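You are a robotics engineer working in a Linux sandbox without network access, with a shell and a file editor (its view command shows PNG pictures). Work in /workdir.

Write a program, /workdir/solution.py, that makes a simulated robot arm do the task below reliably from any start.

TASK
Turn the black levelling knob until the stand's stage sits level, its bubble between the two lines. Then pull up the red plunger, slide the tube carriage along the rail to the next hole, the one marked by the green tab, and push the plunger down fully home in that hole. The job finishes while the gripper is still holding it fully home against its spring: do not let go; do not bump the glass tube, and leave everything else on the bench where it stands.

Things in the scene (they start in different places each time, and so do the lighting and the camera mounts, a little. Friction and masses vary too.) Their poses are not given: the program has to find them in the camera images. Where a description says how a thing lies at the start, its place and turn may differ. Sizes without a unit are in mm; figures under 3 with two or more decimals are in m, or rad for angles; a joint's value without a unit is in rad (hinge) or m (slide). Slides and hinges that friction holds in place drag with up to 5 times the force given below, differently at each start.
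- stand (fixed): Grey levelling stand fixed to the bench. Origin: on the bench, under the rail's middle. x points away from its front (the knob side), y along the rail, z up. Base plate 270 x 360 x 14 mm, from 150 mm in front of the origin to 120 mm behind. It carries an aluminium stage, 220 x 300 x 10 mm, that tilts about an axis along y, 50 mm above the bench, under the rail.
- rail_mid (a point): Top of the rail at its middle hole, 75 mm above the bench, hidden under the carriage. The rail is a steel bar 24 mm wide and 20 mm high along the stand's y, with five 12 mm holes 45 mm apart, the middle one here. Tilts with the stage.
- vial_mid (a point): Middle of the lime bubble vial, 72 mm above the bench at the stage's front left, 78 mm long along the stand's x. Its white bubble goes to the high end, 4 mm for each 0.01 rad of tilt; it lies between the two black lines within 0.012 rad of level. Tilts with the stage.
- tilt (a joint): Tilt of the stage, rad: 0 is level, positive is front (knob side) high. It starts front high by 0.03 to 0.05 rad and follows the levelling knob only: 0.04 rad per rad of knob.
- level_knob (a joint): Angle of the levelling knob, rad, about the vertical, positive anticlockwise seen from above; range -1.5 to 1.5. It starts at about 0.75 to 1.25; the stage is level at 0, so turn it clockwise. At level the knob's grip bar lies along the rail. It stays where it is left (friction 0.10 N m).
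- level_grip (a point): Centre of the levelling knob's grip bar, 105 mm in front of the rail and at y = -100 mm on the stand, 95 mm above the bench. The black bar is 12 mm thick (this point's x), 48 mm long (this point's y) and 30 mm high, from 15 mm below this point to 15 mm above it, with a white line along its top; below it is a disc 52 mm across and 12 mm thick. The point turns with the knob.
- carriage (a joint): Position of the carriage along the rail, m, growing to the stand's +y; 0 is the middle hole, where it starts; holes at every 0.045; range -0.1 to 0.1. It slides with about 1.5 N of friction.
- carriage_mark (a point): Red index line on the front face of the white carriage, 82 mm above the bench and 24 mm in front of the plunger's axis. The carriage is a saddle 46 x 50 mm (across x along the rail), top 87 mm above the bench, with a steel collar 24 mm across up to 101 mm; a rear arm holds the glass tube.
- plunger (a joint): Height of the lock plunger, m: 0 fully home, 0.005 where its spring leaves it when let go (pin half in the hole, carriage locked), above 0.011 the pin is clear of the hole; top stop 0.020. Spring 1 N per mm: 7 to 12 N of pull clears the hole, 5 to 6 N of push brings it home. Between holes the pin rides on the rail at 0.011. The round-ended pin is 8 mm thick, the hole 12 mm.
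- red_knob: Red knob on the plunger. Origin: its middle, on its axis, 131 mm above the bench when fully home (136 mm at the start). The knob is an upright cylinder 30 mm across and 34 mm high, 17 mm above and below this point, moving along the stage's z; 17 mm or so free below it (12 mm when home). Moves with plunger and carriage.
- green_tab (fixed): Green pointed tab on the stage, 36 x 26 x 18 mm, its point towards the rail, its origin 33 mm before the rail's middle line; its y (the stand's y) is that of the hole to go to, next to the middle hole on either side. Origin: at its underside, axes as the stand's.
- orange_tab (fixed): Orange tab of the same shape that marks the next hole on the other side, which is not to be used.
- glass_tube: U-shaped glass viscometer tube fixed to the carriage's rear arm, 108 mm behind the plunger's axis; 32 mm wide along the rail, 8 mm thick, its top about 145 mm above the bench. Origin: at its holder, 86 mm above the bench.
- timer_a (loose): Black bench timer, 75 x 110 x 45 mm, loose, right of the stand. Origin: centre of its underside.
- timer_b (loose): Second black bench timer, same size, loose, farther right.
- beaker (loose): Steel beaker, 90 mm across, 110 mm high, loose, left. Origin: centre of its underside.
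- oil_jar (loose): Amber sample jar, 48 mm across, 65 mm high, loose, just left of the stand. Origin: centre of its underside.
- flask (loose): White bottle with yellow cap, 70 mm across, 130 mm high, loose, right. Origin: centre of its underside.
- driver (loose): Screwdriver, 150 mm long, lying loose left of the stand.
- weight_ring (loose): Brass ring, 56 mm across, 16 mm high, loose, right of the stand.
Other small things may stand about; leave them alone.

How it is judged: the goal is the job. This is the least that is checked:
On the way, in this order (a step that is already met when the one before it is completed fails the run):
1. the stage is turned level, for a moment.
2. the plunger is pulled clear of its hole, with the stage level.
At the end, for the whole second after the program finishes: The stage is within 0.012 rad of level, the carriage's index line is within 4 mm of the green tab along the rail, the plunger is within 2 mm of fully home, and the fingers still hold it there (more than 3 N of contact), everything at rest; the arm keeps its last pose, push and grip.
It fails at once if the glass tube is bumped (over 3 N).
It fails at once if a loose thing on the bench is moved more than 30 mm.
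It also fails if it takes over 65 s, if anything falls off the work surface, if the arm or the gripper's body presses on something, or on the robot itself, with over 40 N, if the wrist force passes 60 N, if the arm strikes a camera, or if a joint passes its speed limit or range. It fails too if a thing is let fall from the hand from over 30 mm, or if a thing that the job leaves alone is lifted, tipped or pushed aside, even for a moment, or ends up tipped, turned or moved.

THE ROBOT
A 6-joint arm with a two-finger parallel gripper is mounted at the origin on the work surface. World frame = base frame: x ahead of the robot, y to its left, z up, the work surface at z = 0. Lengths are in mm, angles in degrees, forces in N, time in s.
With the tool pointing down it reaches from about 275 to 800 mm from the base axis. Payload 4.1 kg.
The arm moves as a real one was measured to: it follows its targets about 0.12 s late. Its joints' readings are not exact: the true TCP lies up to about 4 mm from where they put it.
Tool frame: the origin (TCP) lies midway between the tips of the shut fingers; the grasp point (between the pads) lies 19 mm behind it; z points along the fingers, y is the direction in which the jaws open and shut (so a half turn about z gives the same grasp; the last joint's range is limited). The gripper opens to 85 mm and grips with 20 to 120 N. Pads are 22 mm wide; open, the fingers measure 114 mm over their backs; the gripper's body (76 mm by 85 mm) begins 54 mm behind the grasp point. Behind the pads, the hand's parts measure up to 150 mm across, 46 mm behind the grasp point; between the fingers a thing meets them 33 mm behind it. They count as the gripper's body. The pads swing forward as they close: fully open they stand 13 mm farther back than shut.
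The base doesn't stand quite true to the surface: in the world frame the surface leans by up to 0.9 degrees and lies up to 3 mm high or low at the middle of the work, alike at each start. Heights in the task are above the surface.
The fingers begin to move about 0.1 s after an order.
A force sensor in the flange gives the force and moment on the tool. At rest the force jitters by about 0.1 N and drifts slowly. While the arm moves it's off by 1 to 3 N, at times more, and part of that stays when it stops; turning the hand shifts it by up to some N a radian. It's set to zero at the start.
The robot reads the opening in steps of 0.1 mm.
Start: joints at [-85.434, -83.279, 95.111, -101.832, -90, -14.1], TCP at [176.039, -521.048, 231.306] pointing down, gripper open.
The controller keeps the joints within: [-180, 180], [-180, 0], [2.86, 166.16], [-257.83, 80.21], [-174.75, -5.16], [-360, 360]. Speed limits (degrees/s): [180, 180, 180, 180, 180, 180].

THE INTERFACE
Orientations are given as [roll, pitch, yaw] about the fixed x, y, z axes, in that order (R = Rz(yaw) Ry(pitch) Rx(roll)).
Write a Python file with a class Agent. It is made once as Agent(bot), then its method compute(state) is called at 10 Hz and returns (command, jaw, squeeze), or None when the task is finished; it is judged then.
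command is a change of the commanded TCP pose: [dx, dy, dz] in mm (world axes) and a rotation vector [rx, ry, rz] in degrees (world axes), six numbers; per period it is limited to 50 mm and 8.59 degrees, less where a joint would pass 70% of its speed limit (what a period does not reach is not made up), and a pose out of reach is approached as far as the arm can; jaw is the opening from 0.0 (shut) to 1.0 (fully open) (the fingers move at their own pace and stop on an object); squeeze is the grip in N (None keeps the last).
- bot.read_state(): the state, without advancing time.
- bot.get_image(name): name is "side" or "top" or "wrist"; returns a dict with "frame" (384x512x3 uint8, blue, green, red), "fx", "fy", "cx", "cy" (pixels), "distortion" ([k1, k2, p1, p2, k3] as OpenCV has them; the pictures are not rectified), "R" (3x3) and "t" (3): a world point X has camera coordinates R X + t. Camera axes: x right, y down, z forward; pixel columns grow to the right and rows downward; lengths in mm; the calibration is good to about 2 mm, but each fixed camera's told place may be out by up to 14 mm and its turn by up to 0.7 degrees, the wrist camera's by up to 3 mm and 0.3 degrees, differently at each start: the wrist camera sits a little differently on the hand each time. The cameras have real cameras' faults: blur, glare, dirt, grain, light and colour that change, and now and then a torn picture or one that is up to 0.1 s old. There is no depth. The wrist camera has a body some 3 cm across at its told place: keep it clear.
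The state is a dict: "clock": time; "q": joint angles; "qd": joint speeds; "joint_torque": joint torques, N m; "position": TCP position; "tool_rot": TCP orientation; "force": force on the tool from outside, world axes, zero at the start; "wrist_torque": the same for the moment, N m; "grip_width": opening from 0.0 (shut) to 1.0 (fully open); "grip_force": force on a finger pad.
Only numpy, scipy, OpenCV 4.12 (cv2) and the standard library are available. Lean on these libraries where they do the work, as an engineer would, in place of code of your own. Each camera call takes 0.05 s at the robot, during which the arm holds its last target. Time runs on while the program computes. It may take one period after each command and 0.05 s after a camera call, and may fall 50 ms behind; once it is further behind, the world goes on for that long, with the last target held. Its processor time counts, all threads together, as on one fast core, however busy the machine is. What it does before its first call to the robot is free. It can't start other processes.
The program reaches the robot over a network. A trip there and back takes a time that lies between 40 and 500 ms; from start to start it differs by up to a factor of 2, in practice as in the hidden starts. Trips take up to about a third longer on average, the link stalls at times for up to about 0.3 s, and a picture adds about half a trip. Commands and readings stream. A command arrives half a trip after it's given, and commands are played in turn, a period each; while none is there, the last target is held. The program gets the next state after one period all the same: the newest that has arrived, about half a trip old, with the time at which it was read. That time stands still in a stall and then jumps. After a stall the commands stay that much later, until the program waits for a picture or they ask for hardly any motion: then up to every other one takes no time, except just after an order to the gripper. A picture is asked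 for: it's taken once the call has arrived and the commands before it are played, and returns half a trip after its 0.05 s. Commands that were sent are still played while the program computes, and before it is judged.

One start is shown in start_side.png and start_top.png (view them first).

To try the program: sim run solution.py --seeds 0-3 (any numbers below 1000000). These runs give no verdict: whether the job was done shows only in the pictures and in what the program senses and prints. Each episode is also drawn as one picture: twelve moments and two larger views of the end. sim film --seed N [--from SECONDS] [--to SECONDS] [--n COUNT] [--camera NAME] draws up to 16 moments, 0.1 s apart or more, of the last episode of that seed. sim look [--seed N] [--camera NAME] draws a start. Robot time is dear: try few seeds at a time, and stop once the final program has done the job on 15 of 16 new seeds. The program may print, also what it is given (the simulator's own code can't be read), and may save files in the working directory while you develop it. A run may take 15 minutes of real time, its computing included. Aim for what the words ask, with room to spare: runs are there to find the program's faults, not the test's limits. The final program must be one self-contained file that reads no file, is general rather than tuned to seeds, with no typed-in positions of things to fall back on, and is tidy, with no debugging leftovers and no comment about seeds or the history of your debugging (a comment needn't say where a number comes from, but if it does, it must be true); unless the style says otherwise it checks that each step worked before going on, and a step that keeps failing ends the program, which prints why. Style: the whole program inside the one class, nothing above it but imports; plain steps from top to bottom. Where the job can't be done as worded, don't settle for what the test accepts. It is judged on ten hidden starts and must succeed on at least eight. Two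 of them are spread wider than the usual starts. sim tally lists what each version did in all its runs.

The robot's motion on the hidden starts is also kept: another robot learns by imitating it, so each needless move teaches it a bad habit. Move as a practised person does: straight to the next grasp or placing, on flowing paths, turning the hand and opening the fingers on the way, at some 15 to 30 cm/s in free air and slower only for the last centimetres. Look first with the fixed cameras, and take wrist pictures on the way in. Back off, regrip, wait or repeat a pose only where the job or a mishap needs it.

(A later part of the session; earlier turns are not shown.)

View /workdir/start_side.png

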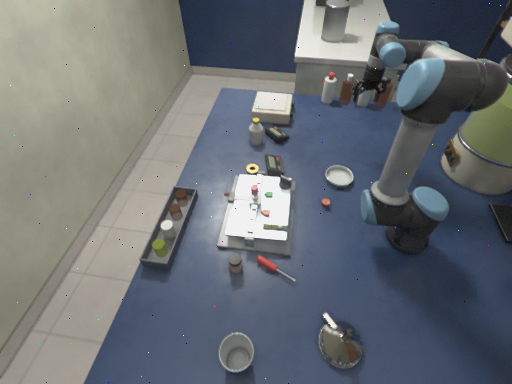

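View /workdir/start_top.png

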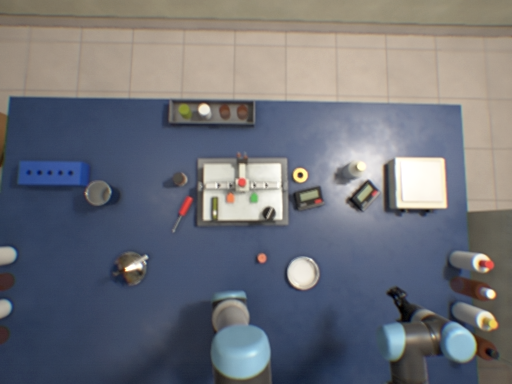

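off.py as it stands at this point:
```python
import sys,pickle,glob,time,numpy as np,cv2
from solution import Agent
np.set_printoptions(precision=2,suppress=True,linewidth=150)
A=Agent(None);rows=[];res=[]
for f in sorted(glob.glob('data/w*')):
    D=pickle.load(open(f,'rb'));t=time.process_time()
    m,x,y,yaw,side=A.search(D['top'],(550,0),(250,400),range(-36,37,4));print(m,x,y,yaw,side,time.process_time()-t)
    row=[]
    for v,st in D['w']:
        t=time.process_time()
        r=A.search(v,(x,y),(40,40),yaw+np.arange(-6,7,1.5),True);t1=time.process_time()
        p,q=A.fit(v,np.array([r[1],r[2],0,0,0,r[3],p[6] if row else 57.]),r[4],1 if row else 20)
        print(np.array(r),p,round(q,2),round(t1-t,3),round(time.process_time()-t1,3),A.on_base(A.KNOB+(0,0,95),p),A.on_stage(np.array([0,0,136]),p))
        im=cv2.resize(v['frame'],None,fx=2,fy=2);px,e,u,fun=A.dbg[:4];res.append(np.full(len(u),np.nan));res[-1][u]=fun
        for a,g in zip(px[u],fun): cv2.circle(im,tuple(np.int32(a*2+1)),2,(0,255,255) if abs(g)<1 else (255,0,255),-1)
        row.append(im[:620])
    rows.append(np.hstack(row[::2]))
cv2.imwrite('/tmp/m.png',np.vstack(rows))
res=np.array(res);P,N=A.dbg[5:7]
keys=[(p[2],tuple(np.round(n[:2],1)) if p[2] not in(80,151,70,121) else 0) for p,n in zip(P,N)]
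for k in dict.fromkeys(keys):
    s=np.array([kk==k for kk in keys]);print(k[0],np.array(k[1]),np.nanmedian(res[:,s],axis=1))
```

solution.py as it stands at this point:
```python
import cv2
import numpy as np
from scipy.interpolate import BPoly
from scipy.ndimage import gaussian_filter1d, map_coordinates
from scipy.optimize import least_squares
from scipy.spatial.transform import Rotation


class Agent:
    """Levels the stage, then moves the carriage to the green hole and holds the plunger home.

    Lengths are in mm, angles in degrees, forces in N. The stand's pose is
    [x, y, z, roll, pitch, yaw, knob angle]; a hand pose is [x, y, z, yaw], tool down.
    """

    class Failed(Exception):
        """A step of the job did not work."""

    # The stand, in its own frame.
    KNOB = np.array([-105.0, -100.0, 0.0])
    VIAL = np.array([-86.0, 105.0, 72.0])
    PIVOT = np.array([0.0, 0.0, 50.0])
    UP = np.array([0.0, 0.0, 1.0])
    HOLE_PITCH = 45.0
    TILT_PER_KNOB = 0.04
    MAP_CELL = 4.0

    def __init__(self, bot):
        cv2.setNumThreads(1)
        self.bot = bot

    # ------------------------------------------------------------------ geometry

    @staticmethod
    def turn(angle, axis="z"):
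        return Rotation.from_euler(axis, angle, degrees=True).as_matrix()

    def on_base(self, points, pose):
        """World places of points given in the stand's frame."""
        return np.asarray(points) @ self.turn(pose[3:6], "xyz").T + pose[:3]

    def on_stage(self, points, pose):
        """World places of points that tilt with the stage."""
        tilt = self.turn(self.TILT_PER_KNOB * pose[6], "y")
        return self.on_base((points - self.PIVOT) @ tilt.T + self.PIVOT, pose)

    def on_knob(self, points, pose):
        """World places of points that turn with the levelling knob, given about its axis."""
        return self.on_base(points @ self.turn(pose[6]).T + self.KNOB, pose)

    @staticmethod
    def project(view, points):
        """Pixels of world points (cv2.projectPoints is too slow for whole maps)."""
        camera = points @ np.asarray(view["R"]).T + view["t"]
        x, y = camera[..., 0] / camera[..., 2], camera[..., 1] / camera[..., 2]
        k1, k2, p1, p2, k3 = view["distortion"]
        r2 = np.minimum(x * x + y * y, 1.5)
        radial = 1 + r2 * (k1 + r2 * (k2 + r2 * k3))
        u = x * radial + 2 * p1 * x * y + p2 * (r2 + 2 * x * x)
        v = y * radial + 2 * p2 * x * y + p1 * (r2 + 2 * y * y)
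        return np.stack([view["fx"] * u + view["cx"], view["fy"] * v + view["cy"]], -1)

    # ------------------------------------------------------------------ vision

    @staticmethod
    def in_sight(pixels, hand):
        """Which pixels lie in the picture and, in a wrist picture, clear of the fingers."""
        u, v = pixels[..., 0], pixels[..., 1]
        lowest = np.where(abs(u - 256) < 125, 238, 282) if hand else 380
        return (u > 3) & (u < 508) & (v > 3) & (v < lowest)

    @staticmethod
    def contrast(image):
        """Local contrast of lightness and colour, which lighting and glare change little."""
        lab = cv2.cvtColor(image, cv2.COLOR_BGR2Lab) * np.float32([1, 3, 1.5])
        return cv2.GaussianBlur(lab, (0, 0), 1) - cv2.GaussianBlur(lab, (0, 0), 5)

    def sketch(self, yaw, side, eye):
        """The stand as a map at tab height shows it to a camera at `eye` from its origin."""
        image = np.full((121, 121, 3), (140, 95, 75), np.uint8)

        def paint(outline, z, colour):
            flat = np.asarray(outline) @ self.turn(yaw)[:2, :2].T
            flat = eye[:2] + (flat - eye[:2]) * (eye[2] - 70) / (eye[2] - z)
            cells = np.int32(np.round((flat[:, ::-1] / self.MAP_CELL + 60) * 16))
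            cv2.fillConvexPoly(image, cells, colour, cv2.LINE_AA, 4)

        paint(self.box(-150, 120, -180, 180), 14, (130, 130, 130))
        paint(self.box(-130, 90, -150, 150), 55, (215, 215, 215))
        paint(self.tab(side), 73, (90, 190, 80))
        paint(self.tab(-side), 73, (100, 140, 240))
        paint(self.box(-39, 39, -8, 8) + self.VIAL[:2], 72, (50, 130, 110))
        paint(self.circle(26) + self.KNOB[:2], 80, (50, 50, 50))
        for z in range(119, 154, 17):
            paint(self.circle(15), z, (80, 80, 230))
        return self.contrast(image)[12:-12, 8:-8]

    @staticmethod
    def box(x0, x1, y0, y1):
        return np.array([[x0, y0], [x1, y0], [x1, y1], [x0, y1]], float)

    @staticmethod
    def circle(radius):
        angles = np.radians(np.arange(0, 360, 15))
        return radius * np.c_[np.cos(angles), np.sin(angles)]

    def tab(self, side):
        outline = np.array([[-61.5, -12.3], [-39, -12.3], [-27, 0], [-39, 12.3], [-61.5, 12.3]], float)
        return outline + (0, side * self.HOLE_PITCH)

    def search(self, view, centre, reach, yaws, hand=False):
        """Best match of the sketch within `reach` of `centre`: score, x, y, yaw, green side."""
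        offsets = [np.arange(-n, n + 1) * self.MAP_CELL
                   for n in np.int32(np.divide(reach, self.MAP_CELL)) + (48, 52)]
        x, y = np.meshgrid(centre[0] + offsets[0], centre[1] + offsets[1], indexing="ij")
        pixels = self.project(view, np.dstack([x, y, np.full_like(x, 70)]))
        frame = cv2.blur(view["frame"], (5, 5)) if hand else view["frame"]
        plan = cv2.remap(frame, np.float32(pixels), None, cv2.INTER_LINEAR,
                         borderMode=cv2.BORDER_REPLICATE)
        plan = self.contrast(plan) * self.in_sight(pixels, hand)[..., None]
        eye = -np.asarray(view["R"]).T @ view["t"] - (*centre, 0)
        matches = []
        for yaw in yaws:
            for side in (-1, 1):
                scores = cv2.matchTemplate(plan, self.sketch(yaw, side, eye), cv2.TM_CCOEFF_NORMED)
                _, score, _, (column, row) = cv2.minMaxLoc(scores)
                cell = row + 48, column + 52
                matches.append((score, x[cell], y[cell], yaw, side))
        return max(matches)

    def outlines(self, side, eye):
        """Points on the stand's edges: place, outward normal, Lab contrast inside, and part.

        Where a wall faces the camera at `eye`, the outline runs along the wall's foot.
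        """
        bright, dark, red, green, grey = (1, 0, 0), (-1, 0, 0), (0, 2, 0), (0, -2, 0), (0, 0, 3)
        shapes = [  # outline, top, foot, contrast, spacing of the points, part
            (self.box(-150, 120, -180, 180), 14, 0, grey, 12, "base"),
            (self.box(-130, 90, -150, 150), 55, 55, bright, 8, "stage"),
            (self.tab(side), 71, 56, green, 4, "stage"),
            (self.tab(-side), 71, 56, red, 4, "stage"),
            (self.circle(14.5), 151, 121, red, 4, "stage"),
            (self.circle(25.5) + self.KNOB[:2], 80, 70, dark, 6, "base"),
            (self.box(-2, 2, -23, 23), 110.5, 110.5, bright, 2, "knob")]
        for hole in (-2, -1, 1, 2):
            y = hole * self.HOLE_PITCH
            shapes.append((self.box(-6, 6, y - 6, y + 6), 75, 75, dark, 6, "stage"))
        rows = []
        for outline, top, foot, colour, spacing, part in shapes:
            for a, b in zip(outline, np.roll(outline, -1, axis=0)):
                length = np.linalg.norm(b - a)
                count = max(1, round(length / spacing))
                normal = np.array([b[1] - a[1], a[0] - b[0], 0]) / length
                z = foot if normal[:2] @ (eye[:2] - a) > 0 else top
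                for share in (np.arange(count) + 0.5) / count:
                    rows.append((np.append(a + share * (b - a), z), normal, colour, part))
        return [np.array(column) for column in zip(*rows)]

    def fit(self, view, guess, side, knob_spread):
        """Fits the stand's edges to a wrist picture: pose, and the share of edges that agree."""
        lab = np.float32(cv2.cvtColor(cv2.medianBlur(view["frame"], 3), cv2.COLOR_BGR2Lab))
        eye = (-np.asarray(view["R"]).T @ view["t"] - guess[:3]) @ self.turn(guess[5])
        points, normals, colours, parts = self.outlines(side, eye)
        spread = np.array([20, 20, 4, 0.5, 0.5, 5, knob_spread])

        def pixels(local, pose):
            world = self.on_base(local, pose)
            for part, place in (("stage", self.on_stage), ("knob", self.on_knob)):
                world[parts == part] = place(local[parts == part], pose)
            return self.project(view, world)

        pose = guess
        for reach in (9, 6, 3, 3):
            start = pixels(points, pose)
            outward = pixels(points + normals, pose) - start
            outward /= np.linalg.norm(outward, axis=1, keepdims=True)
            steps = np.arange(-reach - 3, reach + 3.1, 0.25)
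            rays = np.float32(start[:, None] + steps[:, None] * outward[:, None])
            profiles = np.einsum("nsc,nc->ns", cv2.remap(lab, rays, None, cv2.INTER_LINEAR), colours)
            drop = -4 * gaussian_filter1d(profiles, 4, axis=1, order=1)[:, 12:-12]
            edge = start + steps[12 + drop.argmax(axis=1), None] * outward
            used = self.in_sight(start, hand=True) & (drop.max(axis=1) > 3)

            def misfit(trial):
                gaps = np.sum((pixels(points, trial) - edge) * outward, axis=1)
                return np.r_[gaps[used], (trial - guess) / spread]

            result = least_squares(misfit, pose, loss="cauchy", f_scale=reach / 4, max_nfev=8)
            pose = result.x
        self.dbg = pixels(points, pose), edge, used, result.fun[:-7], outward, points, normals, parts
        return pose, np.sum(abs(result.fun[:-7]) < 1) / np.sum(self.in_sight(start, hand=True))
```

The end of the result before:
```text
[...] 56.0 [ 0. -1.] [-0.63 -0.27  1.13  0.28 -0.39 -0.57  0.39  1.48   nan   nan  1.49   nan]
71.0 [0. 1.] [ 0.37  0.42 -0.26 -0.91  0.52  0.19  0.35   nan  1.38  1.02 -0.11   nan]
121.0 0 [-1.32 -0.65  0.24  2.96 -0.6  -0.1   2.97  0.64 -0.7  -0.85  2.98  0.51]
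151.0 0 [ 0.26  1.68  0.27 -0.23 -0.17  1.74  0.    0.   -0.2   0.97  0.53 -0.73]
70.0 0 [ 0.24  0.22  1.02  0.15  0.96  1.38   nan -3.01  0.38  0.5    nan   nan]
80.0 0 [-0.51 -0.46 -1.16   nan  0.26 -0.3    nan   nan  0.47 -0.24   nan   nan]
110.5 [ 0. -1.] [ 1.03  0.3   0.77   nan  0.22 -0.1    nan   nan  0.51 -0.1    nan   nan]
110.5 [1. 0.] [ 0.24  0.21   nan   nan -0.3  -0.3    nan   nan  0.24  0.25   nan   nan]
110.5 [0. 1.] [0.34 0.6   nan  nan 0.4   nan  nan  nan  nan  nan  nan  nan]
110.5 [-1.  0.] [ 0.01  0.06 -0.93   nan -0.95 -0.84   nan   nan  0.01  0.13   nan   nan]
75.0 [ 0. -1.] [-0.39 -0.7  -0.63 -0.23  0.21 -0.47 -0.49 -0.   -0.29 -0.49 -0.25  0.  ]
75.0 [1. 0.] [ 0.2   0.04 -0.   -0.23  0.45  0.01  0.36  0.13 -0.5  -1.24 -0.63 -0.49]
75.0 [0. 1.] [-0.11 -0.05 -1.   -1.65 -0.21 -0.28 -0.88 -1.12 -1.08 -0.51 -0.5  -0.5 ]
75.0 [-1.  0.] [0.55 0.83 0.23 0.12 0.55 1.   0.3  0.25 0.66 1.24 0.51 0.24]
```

```bash
cd /workdir; python - <<'E'
s=open('solution.py').read()
a=s.index("            def misfit");
s=s[:a]+'''            def misfit(trial):
                gaps = np.sum((pixels(points, trial) - edge) * outward, axis=1)[used]
                robust = np.sign(gaps) * np.sqrt(np.log1p((4 * gaps / reach) ** 2))
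                return np.r_[robust, (trial - guess) / spread]

            pose = least_squares(misfit, pose, max_nfev=8).x
        gaps = np.sum((pixels(points, pose) - edge) * outward, axis=1)
        self.dbg = pixels(points, pose), edge, used, gaps[used], outward, points, normals, parts
        return pose, np.sum(abs(gaps[used]) < 1) / np.sum(self.in_sight(start, hand=True))

    def sample(self, view, points):
        """Lab colours of the picture at a two-dimensional array of world points."""
        lab = np.float32(cv2.cvtColor(cv2.medianBlur(view["frame"], 3), cv2.COLOR_BGR2Lab))
        return cv2.remap(lab, np.float32(self.project(view, points)), None, cv2.INTER_LINEAR)

    def knob_angle(self, view, pose):
        """Angle of the levelling knob, from the white line on its bar."""
        across, along = np.meshgrid(np.arange(-8.0, 8.1), np.arange(-20.0, 20.1, 2))
        patch = np.dstack([across, along, np.full_like(along, 110.5)])
        angles = np.arange(-30, 100, 2.0)
        points = np.vstack([self.on_knob(patch, np.r_[pose[:6], angle]) for angle in angles])
        light = self.sample(view, points)[..., 0].reshape(len(angles), *along.shape)
        ridge = light[..., 4:-4] - np.maximum(light[..., :-8], light[..., 8:])
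        return angles[ridge.mean(axis=1).max(axis=1).argmax()]

    def bubble(self, view, pose):
        """How far the bubble lies ahead of the vial's middle, and how clearly it stands out."""
        along, across = np.meshgrid(np.arange(-34, 34.1, 0.5), np.arange(-3.0, 3.1))
        patch = np.dstack([-along, across, np.zeros_like(along)]) + self.VIAL
        lab = self.sample(view, self.on_stage(patch, pose)).mean(axis=0)
        white = gaussian_filter1d(0.5 * lab[:, 0] - lab[:, 2], 6) - gaussian_filter1d(0.5 * lab[:, 0] - lab[:, 2], 30)
        self.dbg2 = lab, white
        return along[0, white.argmax()], white.max()
'''
s=s.replace("gaussian_filter1d, map_coordinates","gaussian_filter1d")
open('solution.py','w').write(s)
s=open('off.py').read()
s=s.replace("        print(np.array(r)","""        if len(row)==0:
            p[6]=A.knob_angle(v,p);print('scan',p[6]);p,q=A.fit(v,p,r[4],5)
        if len(row)==2:
            print('bubble',A.bubble(v,p),16*np.radians(p[6]));prof.append(A.dbg2)
        print(np.array(r)""").replace("rows=[];","rows=[];prof=[];").replace("else 20","else 5")
s=s[:s.index("res=np.array(res)")]+"""
for l,w in prof: print(l[::4].T.round(0).astype(int))
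"""
open('off.py','w').write(s)
E
python -W ignore off.py
```

```text
0.5723706483840942 518.0 160.0 12 -1 0.34769106400000005
scan 68.0
[  0.52 538.   140.    10.5   -1.  ] [530.03 144.41   5.17   0.63  -0.07  12.78  67.45] 0.74 0.048 0.113 [449.86  22.64  98.94] [534.14 143.82 141.07]
[  0.42 534.   144.    13.5   -1.  ] [530.39 144.22   5.02   0.48  -0.36  12.71  67.41] 0.7 0.05 0.053 [449.55  22.68  98.52] [533.74 143.82 140.95]
bubble (np.float64(18.5), np.float32(17.055893)) 18.955125169253495
[  0.51 530.   144.    13.5   -1.  ] [529.3  144.62   3.65   0.5   -0.09  12.68  67.88] 0.75 0.049 0.053 [448.86  23.17  97.61] [533.33 144.31 139.56]
[  0.4 530.  144.   12.   -1. ] [529.45 144.71   3.42   0.65  -0.31  12.68  68.49] 0.68 0.049 0.052 [448.7   22.95  96.71] [533.08 143.95 139.33]
0.6586691737174988 554.0 56.0 -12 -1 0.247416925
scan 52.0
[  0.55 550.    48.   -15.    -1.  ] [546.95  51.29   5.26   0.57   0.45 -14.1   52.46] 0.72 0.051 0.113 [421.25 -21.2  100.09] [550.72  48.95 141.16]
[  0.4 550.   48.  -13.5  -1. ] [547.1   51.16   4.62   0.52   0.15 -14.1   52.21] 0.73 0.049 0.052 [420.93 -21.13  98.98] [550.18  49.13 140.55]
bubble (np.float64(15.0), np.float32(29.666887)) 14.79186393007279
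[  0.55 546.    52.   -13.5   -1.  ] [547.75  51.26   3.37   0.61   0.18 -14.11  52.97] 0.8 0.049 0.053 [421.59 -21.18  97.64] [550.9   48.98 139.29]
[  0.37 546.    52.   -13.5   -1.  ] [548.    51.21   2.66   0.68  -0.21 -14.07  53.31] 0.78 0.048 0.049 [421.24 -21.27  96.09] [550.23  48.99 138.61]
0.6644206047058105 562.0 -24.0 -12 -1 0.23722200999999998
scan 60.0
[  0.45 550.   -32.   -10.5   -1.  ] [547.39 -30.17   2.36   0.26   0.51 -12.07  60.54] 0.65 0.05 0.112 [ 424.53 -106.6    97.82] [551.99 -31.79 138.24]
[  0.31 550.   -32.   -10.5   -1.  ] [547.65 -30.2    1.59   0.1    0.19 -12.1   60.51] 0.64 0.051 0.055 [ 424.29 -106.2    96.75] [551.59 -31.3  137.5 ]
bubble (np.float64(16.5), np.float32(29.162659)) 17.042357925207362
[  0.56 550.   -32.   -12.    -1.  ] [548.19 -30.33   1.17   0.12   0.09 -12.05  61.03] 0.78 0.05 0.053 [ 424.74 -106.43   96.13] [551.93 -31.41 137.09]
[  0.33 546.   -28.   -12.    -1.  ] [548.49 -30.07   0.75   0.23  -0.24 -12.08  61.36] 0.78 0.05 0.053 [ 424.44 -106.18   94.93] [551.43 -31.26 136.69]
[[131 132 134 136 137 139 140 141 142 143 139 139 147 149 150 151 152 152 151 150 149 149 143 148 174 182 181 181 180 178 162 136 133 131 129]
 [119 119 118 118 119 119 119 119 119 120 121 122 121 120 120 120 120 120 120 120 120 121 123 125 125 125 125 125 125 124 123 121 120 120 120]
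 [143 142 142 141 140 139 139 138 137 136 132 131 133 134 134 134 133 133 132 132 131 130 126 122 122 122 122 122 122 125 129 133 134 135 135]]
[[198 197 198 199 200 200 200 197 192 190 178 183 202 204 206 208 209 207 202 200 211 231 240 237 247 249 250 250 240 215 215 215 215 215 212]
 [112 112 112 112 112 112 112 112 113 113 116 119 115 112 112 112 112 112 112 114 120 126 128 128 128 128 128 126 122 115 113 113 113 113 112]
 [164 164 163 163 163 163 163 162 161 160 152 145 156 162 162 162 162 162 161 156 140 129 127 126 127 127 128 131 142 158 162 162 162 162 163]]
[[139 139 138 138 137 136 136 135 134 131 116 108 129 131 131 131 131 130 129 131 138 157 165 160 183 184 183 183 178 155 127 125 126 125 125]
 [117 117 116 116 116 116 116 116 116 117 119 120 117 116 116 115 116 116 116 115 116 121 126 127 126 126 126 126 125 122 117 115 115 115 115]
 [152 152 152 152 153 153 153 154 154 152 147 144 151 154 155 155 155 155 155 155 151 140 131 128 129 130 130 131 135 145 155 157 157 157 157]]
```

```bash
cd /workdir; cp solution.py vis.py; { cat vis.py; cat <<'E'

    def compute(self, st):
        self.state = st
        if not hasattr(self,'job'): self.job=self.run(); self.tare=np.zeros(3); self.v=0; self.ref=np.zeros(3); self.yaw=0
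        if self.v: print(f"{st['clock']:.2f}", np.r_[(self.hand[:3]-self.ref)@self.turn(self.yaw),self.hand[3]-self.yaw].round(1), np.r_[(st['position']-self.ref)@self.turn(self.yaw),st['tool_rot'][2]-self.yaw].round(2), ((st['force']-self.tare)@self.turn(st['tool_rot'][2])).round(1), round(st['wrist_torque'][2],2), round(st['grip_width']*85,1), round(st['grip_force'],1))
        return next(self.job, None)
    def step(self,t):
        d=t-self.hand; self.hand=np.array(t,float)
        yield [*d[:3],0,0,d[3]], self.jaw/85, self.squeeze
    def wait(self,n):
        for _ in range(n): yield from self.step(self.hand)
    def move(self,pts,yaw,speed,ramp=5):
        curve=BPoly(np.array([self.hand[:3],*pts])[:,None],[0,1])(np.linspace(0,1,100))
        s=np.r_[0,np.cumsum(np.linalg.norm(np.diff(curve,axis=0),axis=1)+1e-6)]
        y0=self.hand[3]
        n=int(np.ceil(10*max(s[-1]/speed,abs(yaw-y0)/75)))
        v=np.convolve(np.ones(n),np.hanning(ramp+2)[1:-1])
        for u in np.cumsum(v)/v.sum():
            yield from self.step(np.r_[[np.interp(u*s[-1],s,c) for c in curve.T],y0+u*(yaw-y0)])
    def run(self):
        np.set_printoptions(suppress=True)
        self.hand=np.r_[self.state['position'],self.state['tool_rot'][2]]; self.jaw=45; self.squeeze=20
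        m,x,y,yaw,side=self.search(self.bot.get_image('top'),(550,0),(250,400),range(-36,37,4))
        p=np.array([x,y,0,0,0,yaw,57.])
        yield from self.move([self.on_base(self.KNOB+(0,0,190),p)],yaw-33,290,7)
        yield from self.wait(2)
        v=self.bot.get_image('wrist')
        r=self.search(v,(x,y),(40,40),yaw+np.arange(-6,7,1.5),True)
        p,q=self.fit(v,np.array([r[1],r[2],0,0,0,r[3],57.]),side,5);p[6]=self.knob_angle(v,p);p,q=self.fit(v,p,side,5)
        print(p,q)
        g=self.on_base(self.KNOB+(0,0,88),p);self.ref=g;self.yaw=p[5]
        yield from self.move([g+(0,0,60),g],p[5]+p[6]-90,200)
        self.v=1
        yield from self.wait(4)
        self.tare=self.state['force'];self.jaw=0;print('close')
        yield from self.wait(10)
        h=self.hand.copy();ty=self.turn(h[3])@(0,1,0)
        sg=np.sign((self.state['force']-self.tare)@ty)
        for k in (.5,1,1.5,2):
            yield from self.step(h+np.r_[ty*k*sg,0]);yield from self.wait(3)
        yield from self.step(h+np.r_[ty*sg,0])
        print('squeeze');self.squeeze=40
        yield from self.wait(5)
        print('turn')
        yield from self.move([self.hand[:3]],p[5]-90,100)
        yield from self.wait(5)
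        self.jaw=55;self.squeeze=20
        yield from self.wait(2);self.v=0
        p[6]=0
        yield from self.move([g+(0,0,90),self.on_base((-45,-25,190),p)],p[5],250)
        yield from self.wait(2)
        v=self.bot.get_image('wrist');p,q=self.fit(v,p,side,2);print(p,q,self.bubble(v,p))
        g=self.on_base((0,0,119),p);self.ref=g;self.yaw=p[5]
        yield from self.move([g+(0,0,60),g],p[5],200)
        self.v=1
        yield from self.wait(4)
        self.tare=self.state['force'];self.jaw=0;print('close')
        yield from self.wait(10)
        print('pull')
        yield from self.move([g+(0,0,11)],p[5],20,3)
        yield from self.wait(5)
        print('slide')
        g=self.on_base((0,45*side,119),p)
        yield from self.move([g+(0,0,11)],p[5],50,3)
        yield from self.wait(5)
        print('push')
        yield from self.move([g+(0,0,-3)],p[5],20,3)
        for k in range(8):
            yield from self.wait(4)
            if (self.state['force']-self.tare)[2]>18: break
            yield from self.step(self.hand-(0,0,.7,0))
        yield from self.wait(5)
E
} > probe3.py; sim run probe3.py --seeds 0-0
```

```text
seed 0: ran (22.93 s, 0.47 s of it while the program computed)
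  peaks (forces smoothed over 0.04 s; joint_speed as a share of its limit): {'wrist_N': 26.75, 'joint_speed': 0.41}
  printed:
    [547.02480801  51.12935776   5.13171514   0.51954715   0.37340862
     -14.09423245  52.23992024] 0.7201492537313433
    4.58 [  0.    0.    0.  -37.8] [ -0.12   0.02   2.54 -37.56] [-1.5 -1.7 -0.3] 0.01 45.0 0.0
    4.67 [  0.    0.    0.  -37.8] [ -0.08   0.01   0.59 -37.71] [-1.7 -2.  -0.2] 0.02 45.0 0.0
    4.78 [  0.    0.    0.  -37.8] [ -0.03   0.     0.08 -37.75] [-1.7 -1.9  0.1] 0.0 45.0 0.0
    4.88 [  0.    0.    0.  -37.8] [ -0.01  -0.     0.02 -37.76] [-1.6 -1.9  0.2] 0.01 45.0 0.0
    close
    4.97 [  0.    0.    0.  -37.8] [  0.01   0.     0.01 -37.76] [-0.   0.  -0.2] 0.01 45.0 0.0
    5.08 [  0.    0.    0.  -37.8] [ -0.    -0.    -0.   -37.76] [ 0.1  0.1 -0.1] 0.01 43.6 0.0
    5.18 [  0.    0.    0.  -37.8] [  0.01   0.01   0.01 -37.76] [-0.1  0.2 -0.1] 0.01 28.0 0.0
    5.28 [  0.    0.    0.  -37.8] [  0.12   0.14   0.05 -37.76] [ 0.6 18.4 -0.8] -0.05 13.2 8.8
    5.38 [  0.    0.    0.  -37.8] [  0.62   0.83   0.22 -37.74] [ 1.6 15.  -5.1] -0.08 11.3 27.7
    5.48 [  0.    0.    0.  -37.8] [  0.62   0.83   0.22 -37.73] [ 1.6 14.8 -5.1] -0.08 11.3 27.7
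    5.58 [  0.    0.    0.  -37.8] [  0.62   0.83   0.22 -37.73] [ 1.7 14.7 -5.1] -0.07 11.3 27.7
    5.68 [  0.    0.    0.  -37.8] [  0.62   0.83   0.22 -37.73] [ 1.7 14.8 -4.9] -0.07 11.3 27.7
    5.78 [  0.    0.    0.  -37.8] [  0.62   0.83   0.22 -37.73] [ 1.7 14.7 -5.1] -0.09 11.3 27.7
    5.88 [  0.    0.    0.  -37.8] [  0.62   0.83   0.22 -37.73] [ 1.7 14.6 -5. ] -0.09 11.3 27.7
    5.98 [  0.3   0.4   0.  -37.8] [  0.62   0.84   0.22 -37.73] [ 1.5 14.6 -5.1] -0.08 11.3 27.7
    6.08 [  0.3   0.4   0.  -37.8] [  0.66   0.93   0.22 -37.73] [ 0.8 13.  -3.8] -0.06 11.3 27.9
    6.17 [  0.3   0.4   0.  -37.8] [  0.7    0.99   0.19 -37.73] [-0.  10.5 -1.9] -0.06 11.3 28.1
    6.28 [  0.3   0.4   0.  -37.8] [  0.73   1.     0.21 -37.74] [-0.  10.  -1.6] -0.05 11.3 28.2
    6.38 [  0.6   0.8   0.  -37.8] [  0.72   1.     0.2  -37.74] [-0.1  9.9 -1.8] -0.05 11.3 28.2
    6.48 [  0.6   0.8   0.  -37.8] [  0.78   1.05   0.21 -37.74] [-0.6  7.8 -0.4] -0.04 11.3 28.4
    6.58 [  0.6   0.8   0.  -37.8] [  0.82   1.11   0.19 -37.74] [-1.2  5.4  1.5] -0.04 11.3 28.6
    6.68 [  0.6   0.8   0.  -37.8] [  0.84   1.11   0.19 -37.75] [-1.2  4.9  1.6] -0.02 11.3 28.6
    6.78 [  0.9   1.2   0.  -37.8] [  0.84   1.12   0.18 -37.75] [-1.3  4.7  1.8] -0.02 11.3 28.6
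    6.88 [  0.9   1.2   0.  -37.8] [  0.88   1.17   0.17 -37.75] [-2.   2.7  3. ] -0.03 11.3 28.9
    6.98 [  0.9   1.2   0.  -37.8] [  0.94   1.22   0.17 -37.75] [-2.7  0.1  4.9] -0.01 11.3 29.1
    7.08 [  0.9   1.2   0.  -37.8] [  0.95   1.24   0.16 -37.75] [-2.6 -0.3  4.9] -0.01 11.3 29.1
    7.18 [  1.2   1.6   0.  -37.8] [  0.95   1.24   0.16 -37.76] [-3.  -0.6  5.1] -0.02 11.3 29.1
    7.28 [  1.2   1.6   0.  -37.8] [  0.98   1.28   0.16 -37.76] [-3.1 -2.2  6. ] -0.02 11.3 29.3
    7.38 [  1.2   1.6   0.  -37.8] [  1.05   1.35   0.16 -37.76] [-3.6 -5.2  8.2] -0.01 11.3 29.5
    7.48 [  1.2   1.6   0.  -37.8] [  1.06   1.36   0.15 -37.76] [-3.9 -5.6  8.3] -0.0 11.3 29.5
    7.58 [  0.6   0.8   0.  -37.8] [  1.06   1.36   0.16 -37.76] [-3.9 -5.7  8.4] -0.0 11.3 29.5
    squeeze
    7.68 [  0.6   0.8   0.  -37.8] [  1.01   1.21   0.19 -37.76] [-3.7 -2.7  7.6] -0.01 11.0 44.6
    7.78 [  0.6   0.8   0.  -37.8] [  0.88   1.11   0.22 -37.76] [-1.9  2.8  3.3] -0.04 11.0 44.0
    7.88 [  0.6   0.8   0.  -37.8] [  0.86   1.08   0.22 -37.75] [-1.3  3.8  2.8] -0.04 11.0 43.9
    7.97 [  0.6   0.8   0.  -37.8] [  0.86   1.08   0.22 -37.75] [-1.5  4.   2.6] -0.05 11.0 43.9
    8.07 [  0.6   0.8   0.  -37.8] [  0.86   1.07   0.23 -37.75] [-1.4  4.1  2.8] -0.06 11.0 43.9
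    turn
    8.18 [  0.6   0.8   0.  -38.4] [  0.85   1.08   0.23 -37.75] [-1.4  4.3  2.7] -0.05 11.0 43.9
    8.28 [  0.6   0.8   0.  -40.9] [  0.85   1.08   0.22 -37.89] [-1.4  4.2  2.8] 0.13 11.0 43.8
    8.38 [  0.6   0.8   0.  -45.8] [  0.86   1.09   0.23 -38.96] [-1.5  4.   3. ] 0.12 11.0 43.8
    8.48 [  0.6   0.8   0.  -52.7] [  0.87   1.13   0.23 -41.78] [-1.1  5.1  2.7] 0.13 11.0 43.8
    8.57 [  0.6   0.8   0.  -60.1] [  0.92   1.18   0.24 -46.24] [-1.1  6.6  1.2] 0.14 11.0 43.7
    8.68 [  0.6   0.8   0.  -67.6] [  0.96   1.26   0.23 -52.68] [-1.2  9.   0.2] 0.13 11.0 43.5
    8.78 [  0.6   0.8   0.  -75.1] [  1.05   1.35   0.25 -60.49] [-2.2 12.5 -0.7] 0.13 11.0 43.3
    8.88 [  0.6   0.8   0.  -81.9] [  1.14   1.42   0.26 -67.91] [-3.6 13.9 -2.8] 0.13 11.0 43.1
    8.97 [  0.6   0.8   0.  -86.9] [  1.22   1.47   0.27 -74.59] [-4.  16.3 -3.3] 0.14 11.0 42.9
    9.08 [  0.6   0.8   0.  -89.4] [  1.31   1.52   0.27 -81.6 ] [-6.1 17.7 -5.1] 0.13 11.0 42.6
    9.18 [  0.6   0.8   0.  -90. ] [  1.39   1.54   0.28 -86.24] [-7.7 19.5 -6.2] 0.13 11.0 42.5
    9.28 [  0.6   0.8   0.  -90. ] [  1.43   1.55   0.28 -88.75] [-8.6 20.1 -6.6] 0.11 11.0 42.4
    9.38 [  0.6   0.8   0.  -90. ] [  1.44   1.55   0.29 -89.68] [-9.3 20.4 -7.2] 0.11 11.0 42.4
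    9.45 [  0.6   0.8   0.  -90. ] [  1.45   1.55   0.29 -89.86] [-9.1 20.2 -7.2] 0.1 11.0 42.4
    9.57 [  0.6   0.8   0.  -90. ] [  1.45   1.55   0.28 -89.95] [-9.1 20.3 -7.3] 0.11 11.0 42.4
    9.68 [  0.6   0.8   0.  -90. ] [  1.45   1.55   0.28 -89.96] [-9.  20.4 -7.3] 0.12 11.0 42.4
    9.78 [  0.6   0.8   0.  -90. ] [  1.45   1.54   0.28 -89.97] [-9.  20.3 -7.3] 0.11 11.0 42.4
    9.88 [  0.6   0.8   0.  -90. ] [  1.41   1.54   0.24 -89.97] [-5.8 18.4 -9.7] 0.07 12.4 5.9
    [547.54418665  51.24786674   3.44485509   0.58625506   0.41051266
     -14.08070047   1.10671827] 0.7272727272727273 (np.float64(-0.5), np.float32(33.441986))
    12.85 [0. 0. 0. 0.] [-0.25 -0.1   2.84  0.  ] [-3.4 -2.9 -0.2] 0.04 55.0 0.0
    12.95 [0. 0. 0. 0.] [-0.12 -0.03  0.52 -0.  ] [-3.2 -3.2 -0. ] 0.04 55.0 0.0
    13.05 [0. 0. 0. 0.] [-0.03 -0.01  0.07 -0.  ] [-3.  -3.   0.2] 0.03 55.0 0.0
    13.15 [0. 0. 0. 0.] [-0.01 -0.01  0.01 -0.  ] [-2.8 -2.9  0.2] 0.04 55.0 0.0
    close
    13.25 [0. 0. 0. 0.] [ 0. -0. -0. -0.] [-0.2 -0.   0.1] 0.03 55.0 0.0
    13.35 [0. 0. 0. 0.] [ 0.02 -0.    0.01 -0.  ] [-0.1 -0.   0.1] 0.04 53.6 0.0
    13.45 [0. 0. 0. 0.] [-0.    0.01  0.    0.  ] [-0.3  0.   0. ] 0.03 39.4 0.0
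    13.54 [0. 0. 0. 0.] [0.01 0.18 0.04 0.01] [-0.5  1.2  0.5] 0.04 29.3 25.7
    13.65 [0. 0. 0. 0.] [0.01 0.17 0.04 0.  ] [-0.3  1.6  0.3] 0.04 29.3 25.7
    13.75 [0. 0. 0. 0.] [0.   0.17 0.04 0.01] [-0.5  1.4  0.3] 0.04 29.3 25.7
    13.85 [0. 0. 0. 0.] [0.01 0.17 0.04 0.01] [-0.2  1.4  0.2] 0.04 29.3 25.7
    13.95 [0. 0. 0. 0.] [0.   0.17 0.04 0.01] [-0.4  1.5  0.3] 0.04 29.3 25.7
    14.04 [0. 0. 0. 0.] [0.   0.18 0.04 0.01] [-0.3  1.5  0.3] 0.04 29.3 25.7
    14.15 [0. 0. 0. 0.] [0.   0.18 0.04 0.01] [-0.4  1.5  0.3] 0.03 29.3 25.7
    pull
    14.25 [0.  0.  0.5 0. ] [0.01 0.18 0.05 0.01] [-0.4  1.4  0.4] 0.04 29.3 25.7
    14.35 [0.  0.  1.8 0. ] [-0.    0.17  0.16  0.  ] [-0.1  1.4  0. ] 0.04 29.3 25.7
    14.45 [ 0.  -0.   3.7  0. ] [-0.03  0.16  0.73  0.01] [-0.1  1.3 -0.9] 0.04 29.3 25.6
    14.55 [ 0.  -0.   5.5  0. ] [-0.05  0.15  1.98  0.  ] [ 0.3  1.3 -2.3] 0.04 29.3 25.5
    14.65 [0.  0.  7.3 0. ] [-0.07  0.15  3.61  0.  ] [ 1.1  1.3 -4.3] 0.03 29.3 25.4
    14.75 [0.  0.  9.2 0. ] [-0.09  0.12  5.32  0.  ] [ 1.7  1.3 -6. ] 0.02 29.3 25.2
    14.85 [ 0.   0.  10.5  0. ] [-0.1   0.11  7.05  0.  ] [ 2.6  1.4 -7.7] 0.03 29.3 25.1
    14.94 [ 0.  0. 11.  0.] [-0.12  0.1   8.54  0.  ] [ 3.2  1.3 -9.1] 0.03 29.3 24.9
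    15.05 [ 0.  0. 11.  0.] [-0.14  0.1   9.79  0.  ] [  3.7   1.4 -10. ] 0.03 29.3 24.8
    15.15 [ 0.  0. 11.  0.] [-0.14  0.09 10.27 -0.  ] [  3.5   1.5 -10.6] 0.04 29.3 24.8
    15.25 [ 0.  0. 11.  0.] [-0.13  0.09 10.37 -0.  ] [  4.2   1.6 -10.5] 0.03 29.3 24.7
    15.34 [ 0.  0. 11.  0.] [-0.13  0.08 10.39 -0.  ] [  4.2   1.5 -10.7] 0.03 29.3 24.7
    15.45 [ 0.  0. 11.  0.] [-0.13  0.09 10.4  -0.  ] [  4.4   1.7 -10.7] 0.03 29.3 24.7
    slide
    15.53 [-0.  -1.1 11.   0. ] [-0.14  0.08 10.39 -0.  ] [  4.3   1.5 -10.7] 0.03 29.3 24.7
    15.65 [-0.  -4.5 11.   0. ] [-0.12 -0.13 10.4   0.  ] [  4.9   4.  -10.8] 0.03 29.3 24.7
    15.73 [-0.  -9.  10.9  0. ] [-0.12 -1.05 10.42  0.01] [  5.4   5.6 -10.5] -0.01 29.3 24.7
    15.84 [ -0.  -13.5  10.9   0. ] [-0.12 -4.29 10.39  0.02] [  4.9   5.7 -10.6] -0.01 29.3 24.7
    15.95 [ -0.  -18.   10.8   0. ] [-0.1  -8.81 10.36  0.02] [  5.1   5.9 -10.4] 0.01 29.3 24.7
    16.05 [ -0.  -22.5  10.8   0. ] [ -0.09 -13.26  10.33   0.01] [  5.2   5.2 -10.3] 0.01 29.3 24.7
    16.15 [ -0.  -27.   10.7   0. ] [ -0.07 -17.75  10.29   0.01] [  5.5   5.5 -10.6] 0.01 29.3 24.8
    16.25 [ -0.  -31.5  10.7   0. ] [ -0.06 -22.25  10.26   0.01] [  5.6   5.2 -10. ] 0.01 29.3 24.8
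    16.35 [ -0.  -36.   10.6   0. ] [ -0.05 -26.74  10.21   0.01] [  5.3   5.1 -10. ] 0.01 29.3 24.8
    16.40 [ -0.  -40.5  10.6   0. ] [ -0.04 -29.    10.21   0.01] [  5.1   5.  -10.1] 0.01 29.3 24.8
    16.55 [ -0.  -43.9  10.6   0. ] [ -0.03 -35.73  10.14   0.01] [  5.5   5.8 -10.1] 0.01 29.3 24.8
    16.65 [ -0.  -45.   10.5   0. ] [ -0.03 -39.94  10.1    0.01] [  5.6   5.4 -10.1] 0.01 29.3 24.8
    16.75 [ -0.  -45.   10.5   0. ] [ -0.02 -42.94  10.08   0.01] [  5.5   5.2 -10.1] 0.01 29.3 24.7
    16.85 [ -0.  -45.   10.5   0. ] [ -0.02 -44.23  10.06   0.01] [  5.9   5.1 -10. ] 0.01 29.3 24.7
    16.95 [ -0.  -45.   10.5   0. ] [ -0.02 -44.52  10.06   0.01] [  6.2   5.  -10.2] 0.01 29.3 24.7
    17.05 [ -0.  -45.   10.5   0. ] [ -0.02 -44.57  10.07   0.01] [  6.2   4.9 -10.2] 0.0 29.3 24.7
    17.15 [ -0.  -45.   10.5   0. ] [ -0.02 -44.57  10.06   0.01] [  6.    4.8 -10.2] -0.0 29.3 24.7
    push
    17.25 [ -0.  -45.   10.1   0. ] [ -0.02 -44.58  10.06   0.01] [  5.8   5.1 -10.1] 0.01 29.3 24.7
    17.35 [ -0.  -45.    8.8   0. ] [ -0.02 -44.57   9.95   0.01] [  6.1   5.  -10.1] -0.0 29.3 24.7
    17.45 [ -0. -45.   7.   0.] [ -0.   -44.57   9.39   0.01] [ 5.4  4.7 -9.3] 0.0 29.3 24.8
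    17.54 [ -0.  -45.    5.3   0. ] [  0.01 -44.56   8.31   0.01] [ 5.1  4.8 -8.3] 0.01 29.3 24.9
    17.65 [ -0.  -45.    3.5   0. ] [  0.02 -44.56   6.62   0.01] [ 4.2  4.7 -7. ] 0.02 29.3 25.0
    17.74 [ -0.  -45.    1.8   0. ] [  0.04 -44.56   5.12   0.01] [ 3.1  4.7 -4.8] 0.02 29.3 25.1
    17.85 [ -0. -45.   0.   0.] [  0.07 -44.54   3.34   0.02] [ 2.7  5.2 -3.4] 0.01 29.3 25.3
    17.95 [ -0.  -45.   -1.7   0. ] [  0.09 -44.54   1.68   0.02] [ 2.   5.1 -1.1] 0.01 29.3 25.4
    18.03 [ -0. -45.  -3.   0.] [  0.1  -44.52   0.3    0.02] [1.6 4.7 0.3] 0.02 29.3 25.6
    18.14 [ -0.  -45.   -3.5   0. ] [  0.13 -44.52  -1.4    0.02] [0.6 4.6 1.8] 0.02 29.3 25.7
    18.25 [ -0.  -45.   -3.5   0. ] [  0.14 -44.51  -2.61   0.02] [-0.1  4.3  2.7] 0.03 29.3 25.8
    18.35 [ -0.  -45.   -3.5   0. ] [  0.15 -44.5   -3.05   0.02] [0.  4.3 3. ] 0.04 29.3 25.9
    18.38 [ -0.  -45.   -3.5   0. ] [  0.15 -44.51  -3.09   0.02] [-0.2  4.4  3.3] 0.03 29.3 25.9
    18.55 [ -0.  -45.   -3.5   0. ] [  0.15 -44.5   -3.16   0.02] [-0.1  4.4  3.3] 0.03 29.3 25.9
    18.65 [ -0.  -45.   -4.2   0. ] [  0.16 -44.5   -3.17   0.02] [-0.1  4.4  3.2] 0.02 29.3 25.9
    18.73 [ -0.  -45.   -4.2   0. ] [  0.16 -44.51  -3.15   0.02] [-0.1  4.5  3.5] 0.03 29.3 25.9
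    18.85 [ -0.  -45.   -4.2   0. ] [  0.17 -44.51  -3.41   0.02] [-0.3  4.3  3.6] 0.03 29.3 25.9
    18.95 [ -0.  -45.   -4.2   0. ] [  0.16 -44.5   -3.74   0.02] [-0.1  4.3  3.8] 0.03 29.3 25.9
    19.05 [ -0.  -45.   -4.2   0. ] [  0.17 -44.5   -3.81   0.02] [-0.   4.2  4. ] 0.02 29.3 26.0
    19.15 [ -0.  -45.   -4.9   0. ] [  0.16 -44.5   -3.84   0.02] [-0.   4.3  4. ] 0.02 29.3 26.0
    19.25 [ -0.  -45.   -4.9   0. ] [  0.18 -44.5   -4.03   0.02] [-0.6  4.4  4.3] 0.03 29.3 26.0
    19.35 [ -0.  -45.   -4.9   0. ] [  0.17 -44.49  -4.39   0.02] [-0.6  4.3  4.3] 0.04 29.3 26.0
    19.44 [ -0.  -45.   -4.9   0. ] [  0.18 -44.5   -4.47   0.02] [-0.8  4.4  4.5] 0.03 29.3 26.0
    19.55 [ -0.  -45.   -4.9   0. ] [  0.17 -44.5   -4.49   0.02] [-0.8  4.2  4.3] 0.03 29.3 26.0
    19.65 [ -0.  -45.   -5.6   0. ] [  0.17 -44.49  -4.49   0.02] [-0.7  4.3  4.5] 0.02 29.3 26.0
    19.75 [ -0.  -45.   -5.6   0. ] [  0.18 -44.49  -4.7    0.02] [-1.   4.3  4.8] 0.03 29.3 26.0
    19.85 [ -0.  -45.   -5.6   0. ] [  0.19 -44.5   -5.05   0.02] [-1.4  4.3  6.4] 0.03 29.3 26.2
    19.94 [ -0.  -45.   -5.6   0. ] [  0.21 -44.49  -5.05   0.02] [-1.8  4.4  6.8] 0.03 29.3 26.2
    20.05 [ -0.  -45.   -5.6   0. ] [  0.22 -44.49  -5.04   0.02] [-1.9  4.3  6.7] 0.03 29.3 26.2
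    20.14 [ -0.  -45.   -6.3   0. ] [  0.21 -44.49  -5.05   0.02] [-1.9  4.1  7. ] 0.04 29.3 26.3
    20.25 [ -0.  -45.   -6.3   0. ] [  0.28 -44.49  -5.15   0.02] [-3.8  4.2 11.7] 0.05 29.3 26.7
    20.34 [ -0.  -45.   -6.3   0. ] [  0.34 -44.48  -5.23   0.03] [-5.4  3.8 15.4] 0.04 29.3 27.1
    20.45 [ -0.  -45.   -6.3   0. ] [  0.36 -44.48  -5.23   0.03] [-5.7  3.8 15.7] 0.05 29.3 27.1
    20.55 [ -0.  -45.   -6.3   0. ] [  0.36 -44.48  -5.23   0.03] [-5.9  3.8 15.6] 0.04 29.3 27.1
    20.65 [ -0. -45.  -7.   0.] [  0.36 -44.47  -5.23   0.03] [-5.8  3.9 15.7] 0.04 29.3 27.1
    20.75 [ -0. -45.  -7.   0.] [  0.41 -44.48  -5.32   0.03] [-7.4  3.7 20. ] 0.06 29.3 27.5
    20.85 [ -0. -45.  -7.   0.] [  0.5  -44.47  -5.4    0.03] [-9.6  3.4 24.3] 0.06 29.3 28.0
    20.94 [ -0. -45.  -7.   0.] [  0.51 -44.47  -5.4    0.03] [-9.8  3.3 24.6] 0.06 29.3 28.0
    21.04 [ -0. -45.  -7.   0.] [  0.51 -44.47  -5.4    0.03] [-9.9  3.4 24.7] 0.06 29.3 28.0
    21.15 [ -0. -45.  -7.   0.] [  0.51 -44.47  -5.41   0.03] [-9.8  3.6 24.5] 0.06 29.3 28.0
    21.24 [ -0. -45.  -7.   0.] [  0.5  -44.48  -5.42   0.03] [-9.9  3.4 24.6] 0.07 29.3 28.0
    21.35 [ -0. -45.  -7.   0.] [  0.51 -44.47  -5.41   0.03] [-9.9  3.3 24.5] 0.06 29.3 28.0
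    21.45 [ -0. -45.  -7.   0.] [  0.51 -44.47  -5.41   0.03] [-9.7  3.4 24.6] 0.06 29.3 28.0
    21.55 [ -0. -45.  -7.   0.] [  0.51 -44.47  -5.42   0.03] [-10.1   3.5  24.6] 0.07 29.3 28.0
seed 0 drawn, picture: /workdir/pics/film_6_0.png
1 run
```

View /workdir/pics/film_6_0.png

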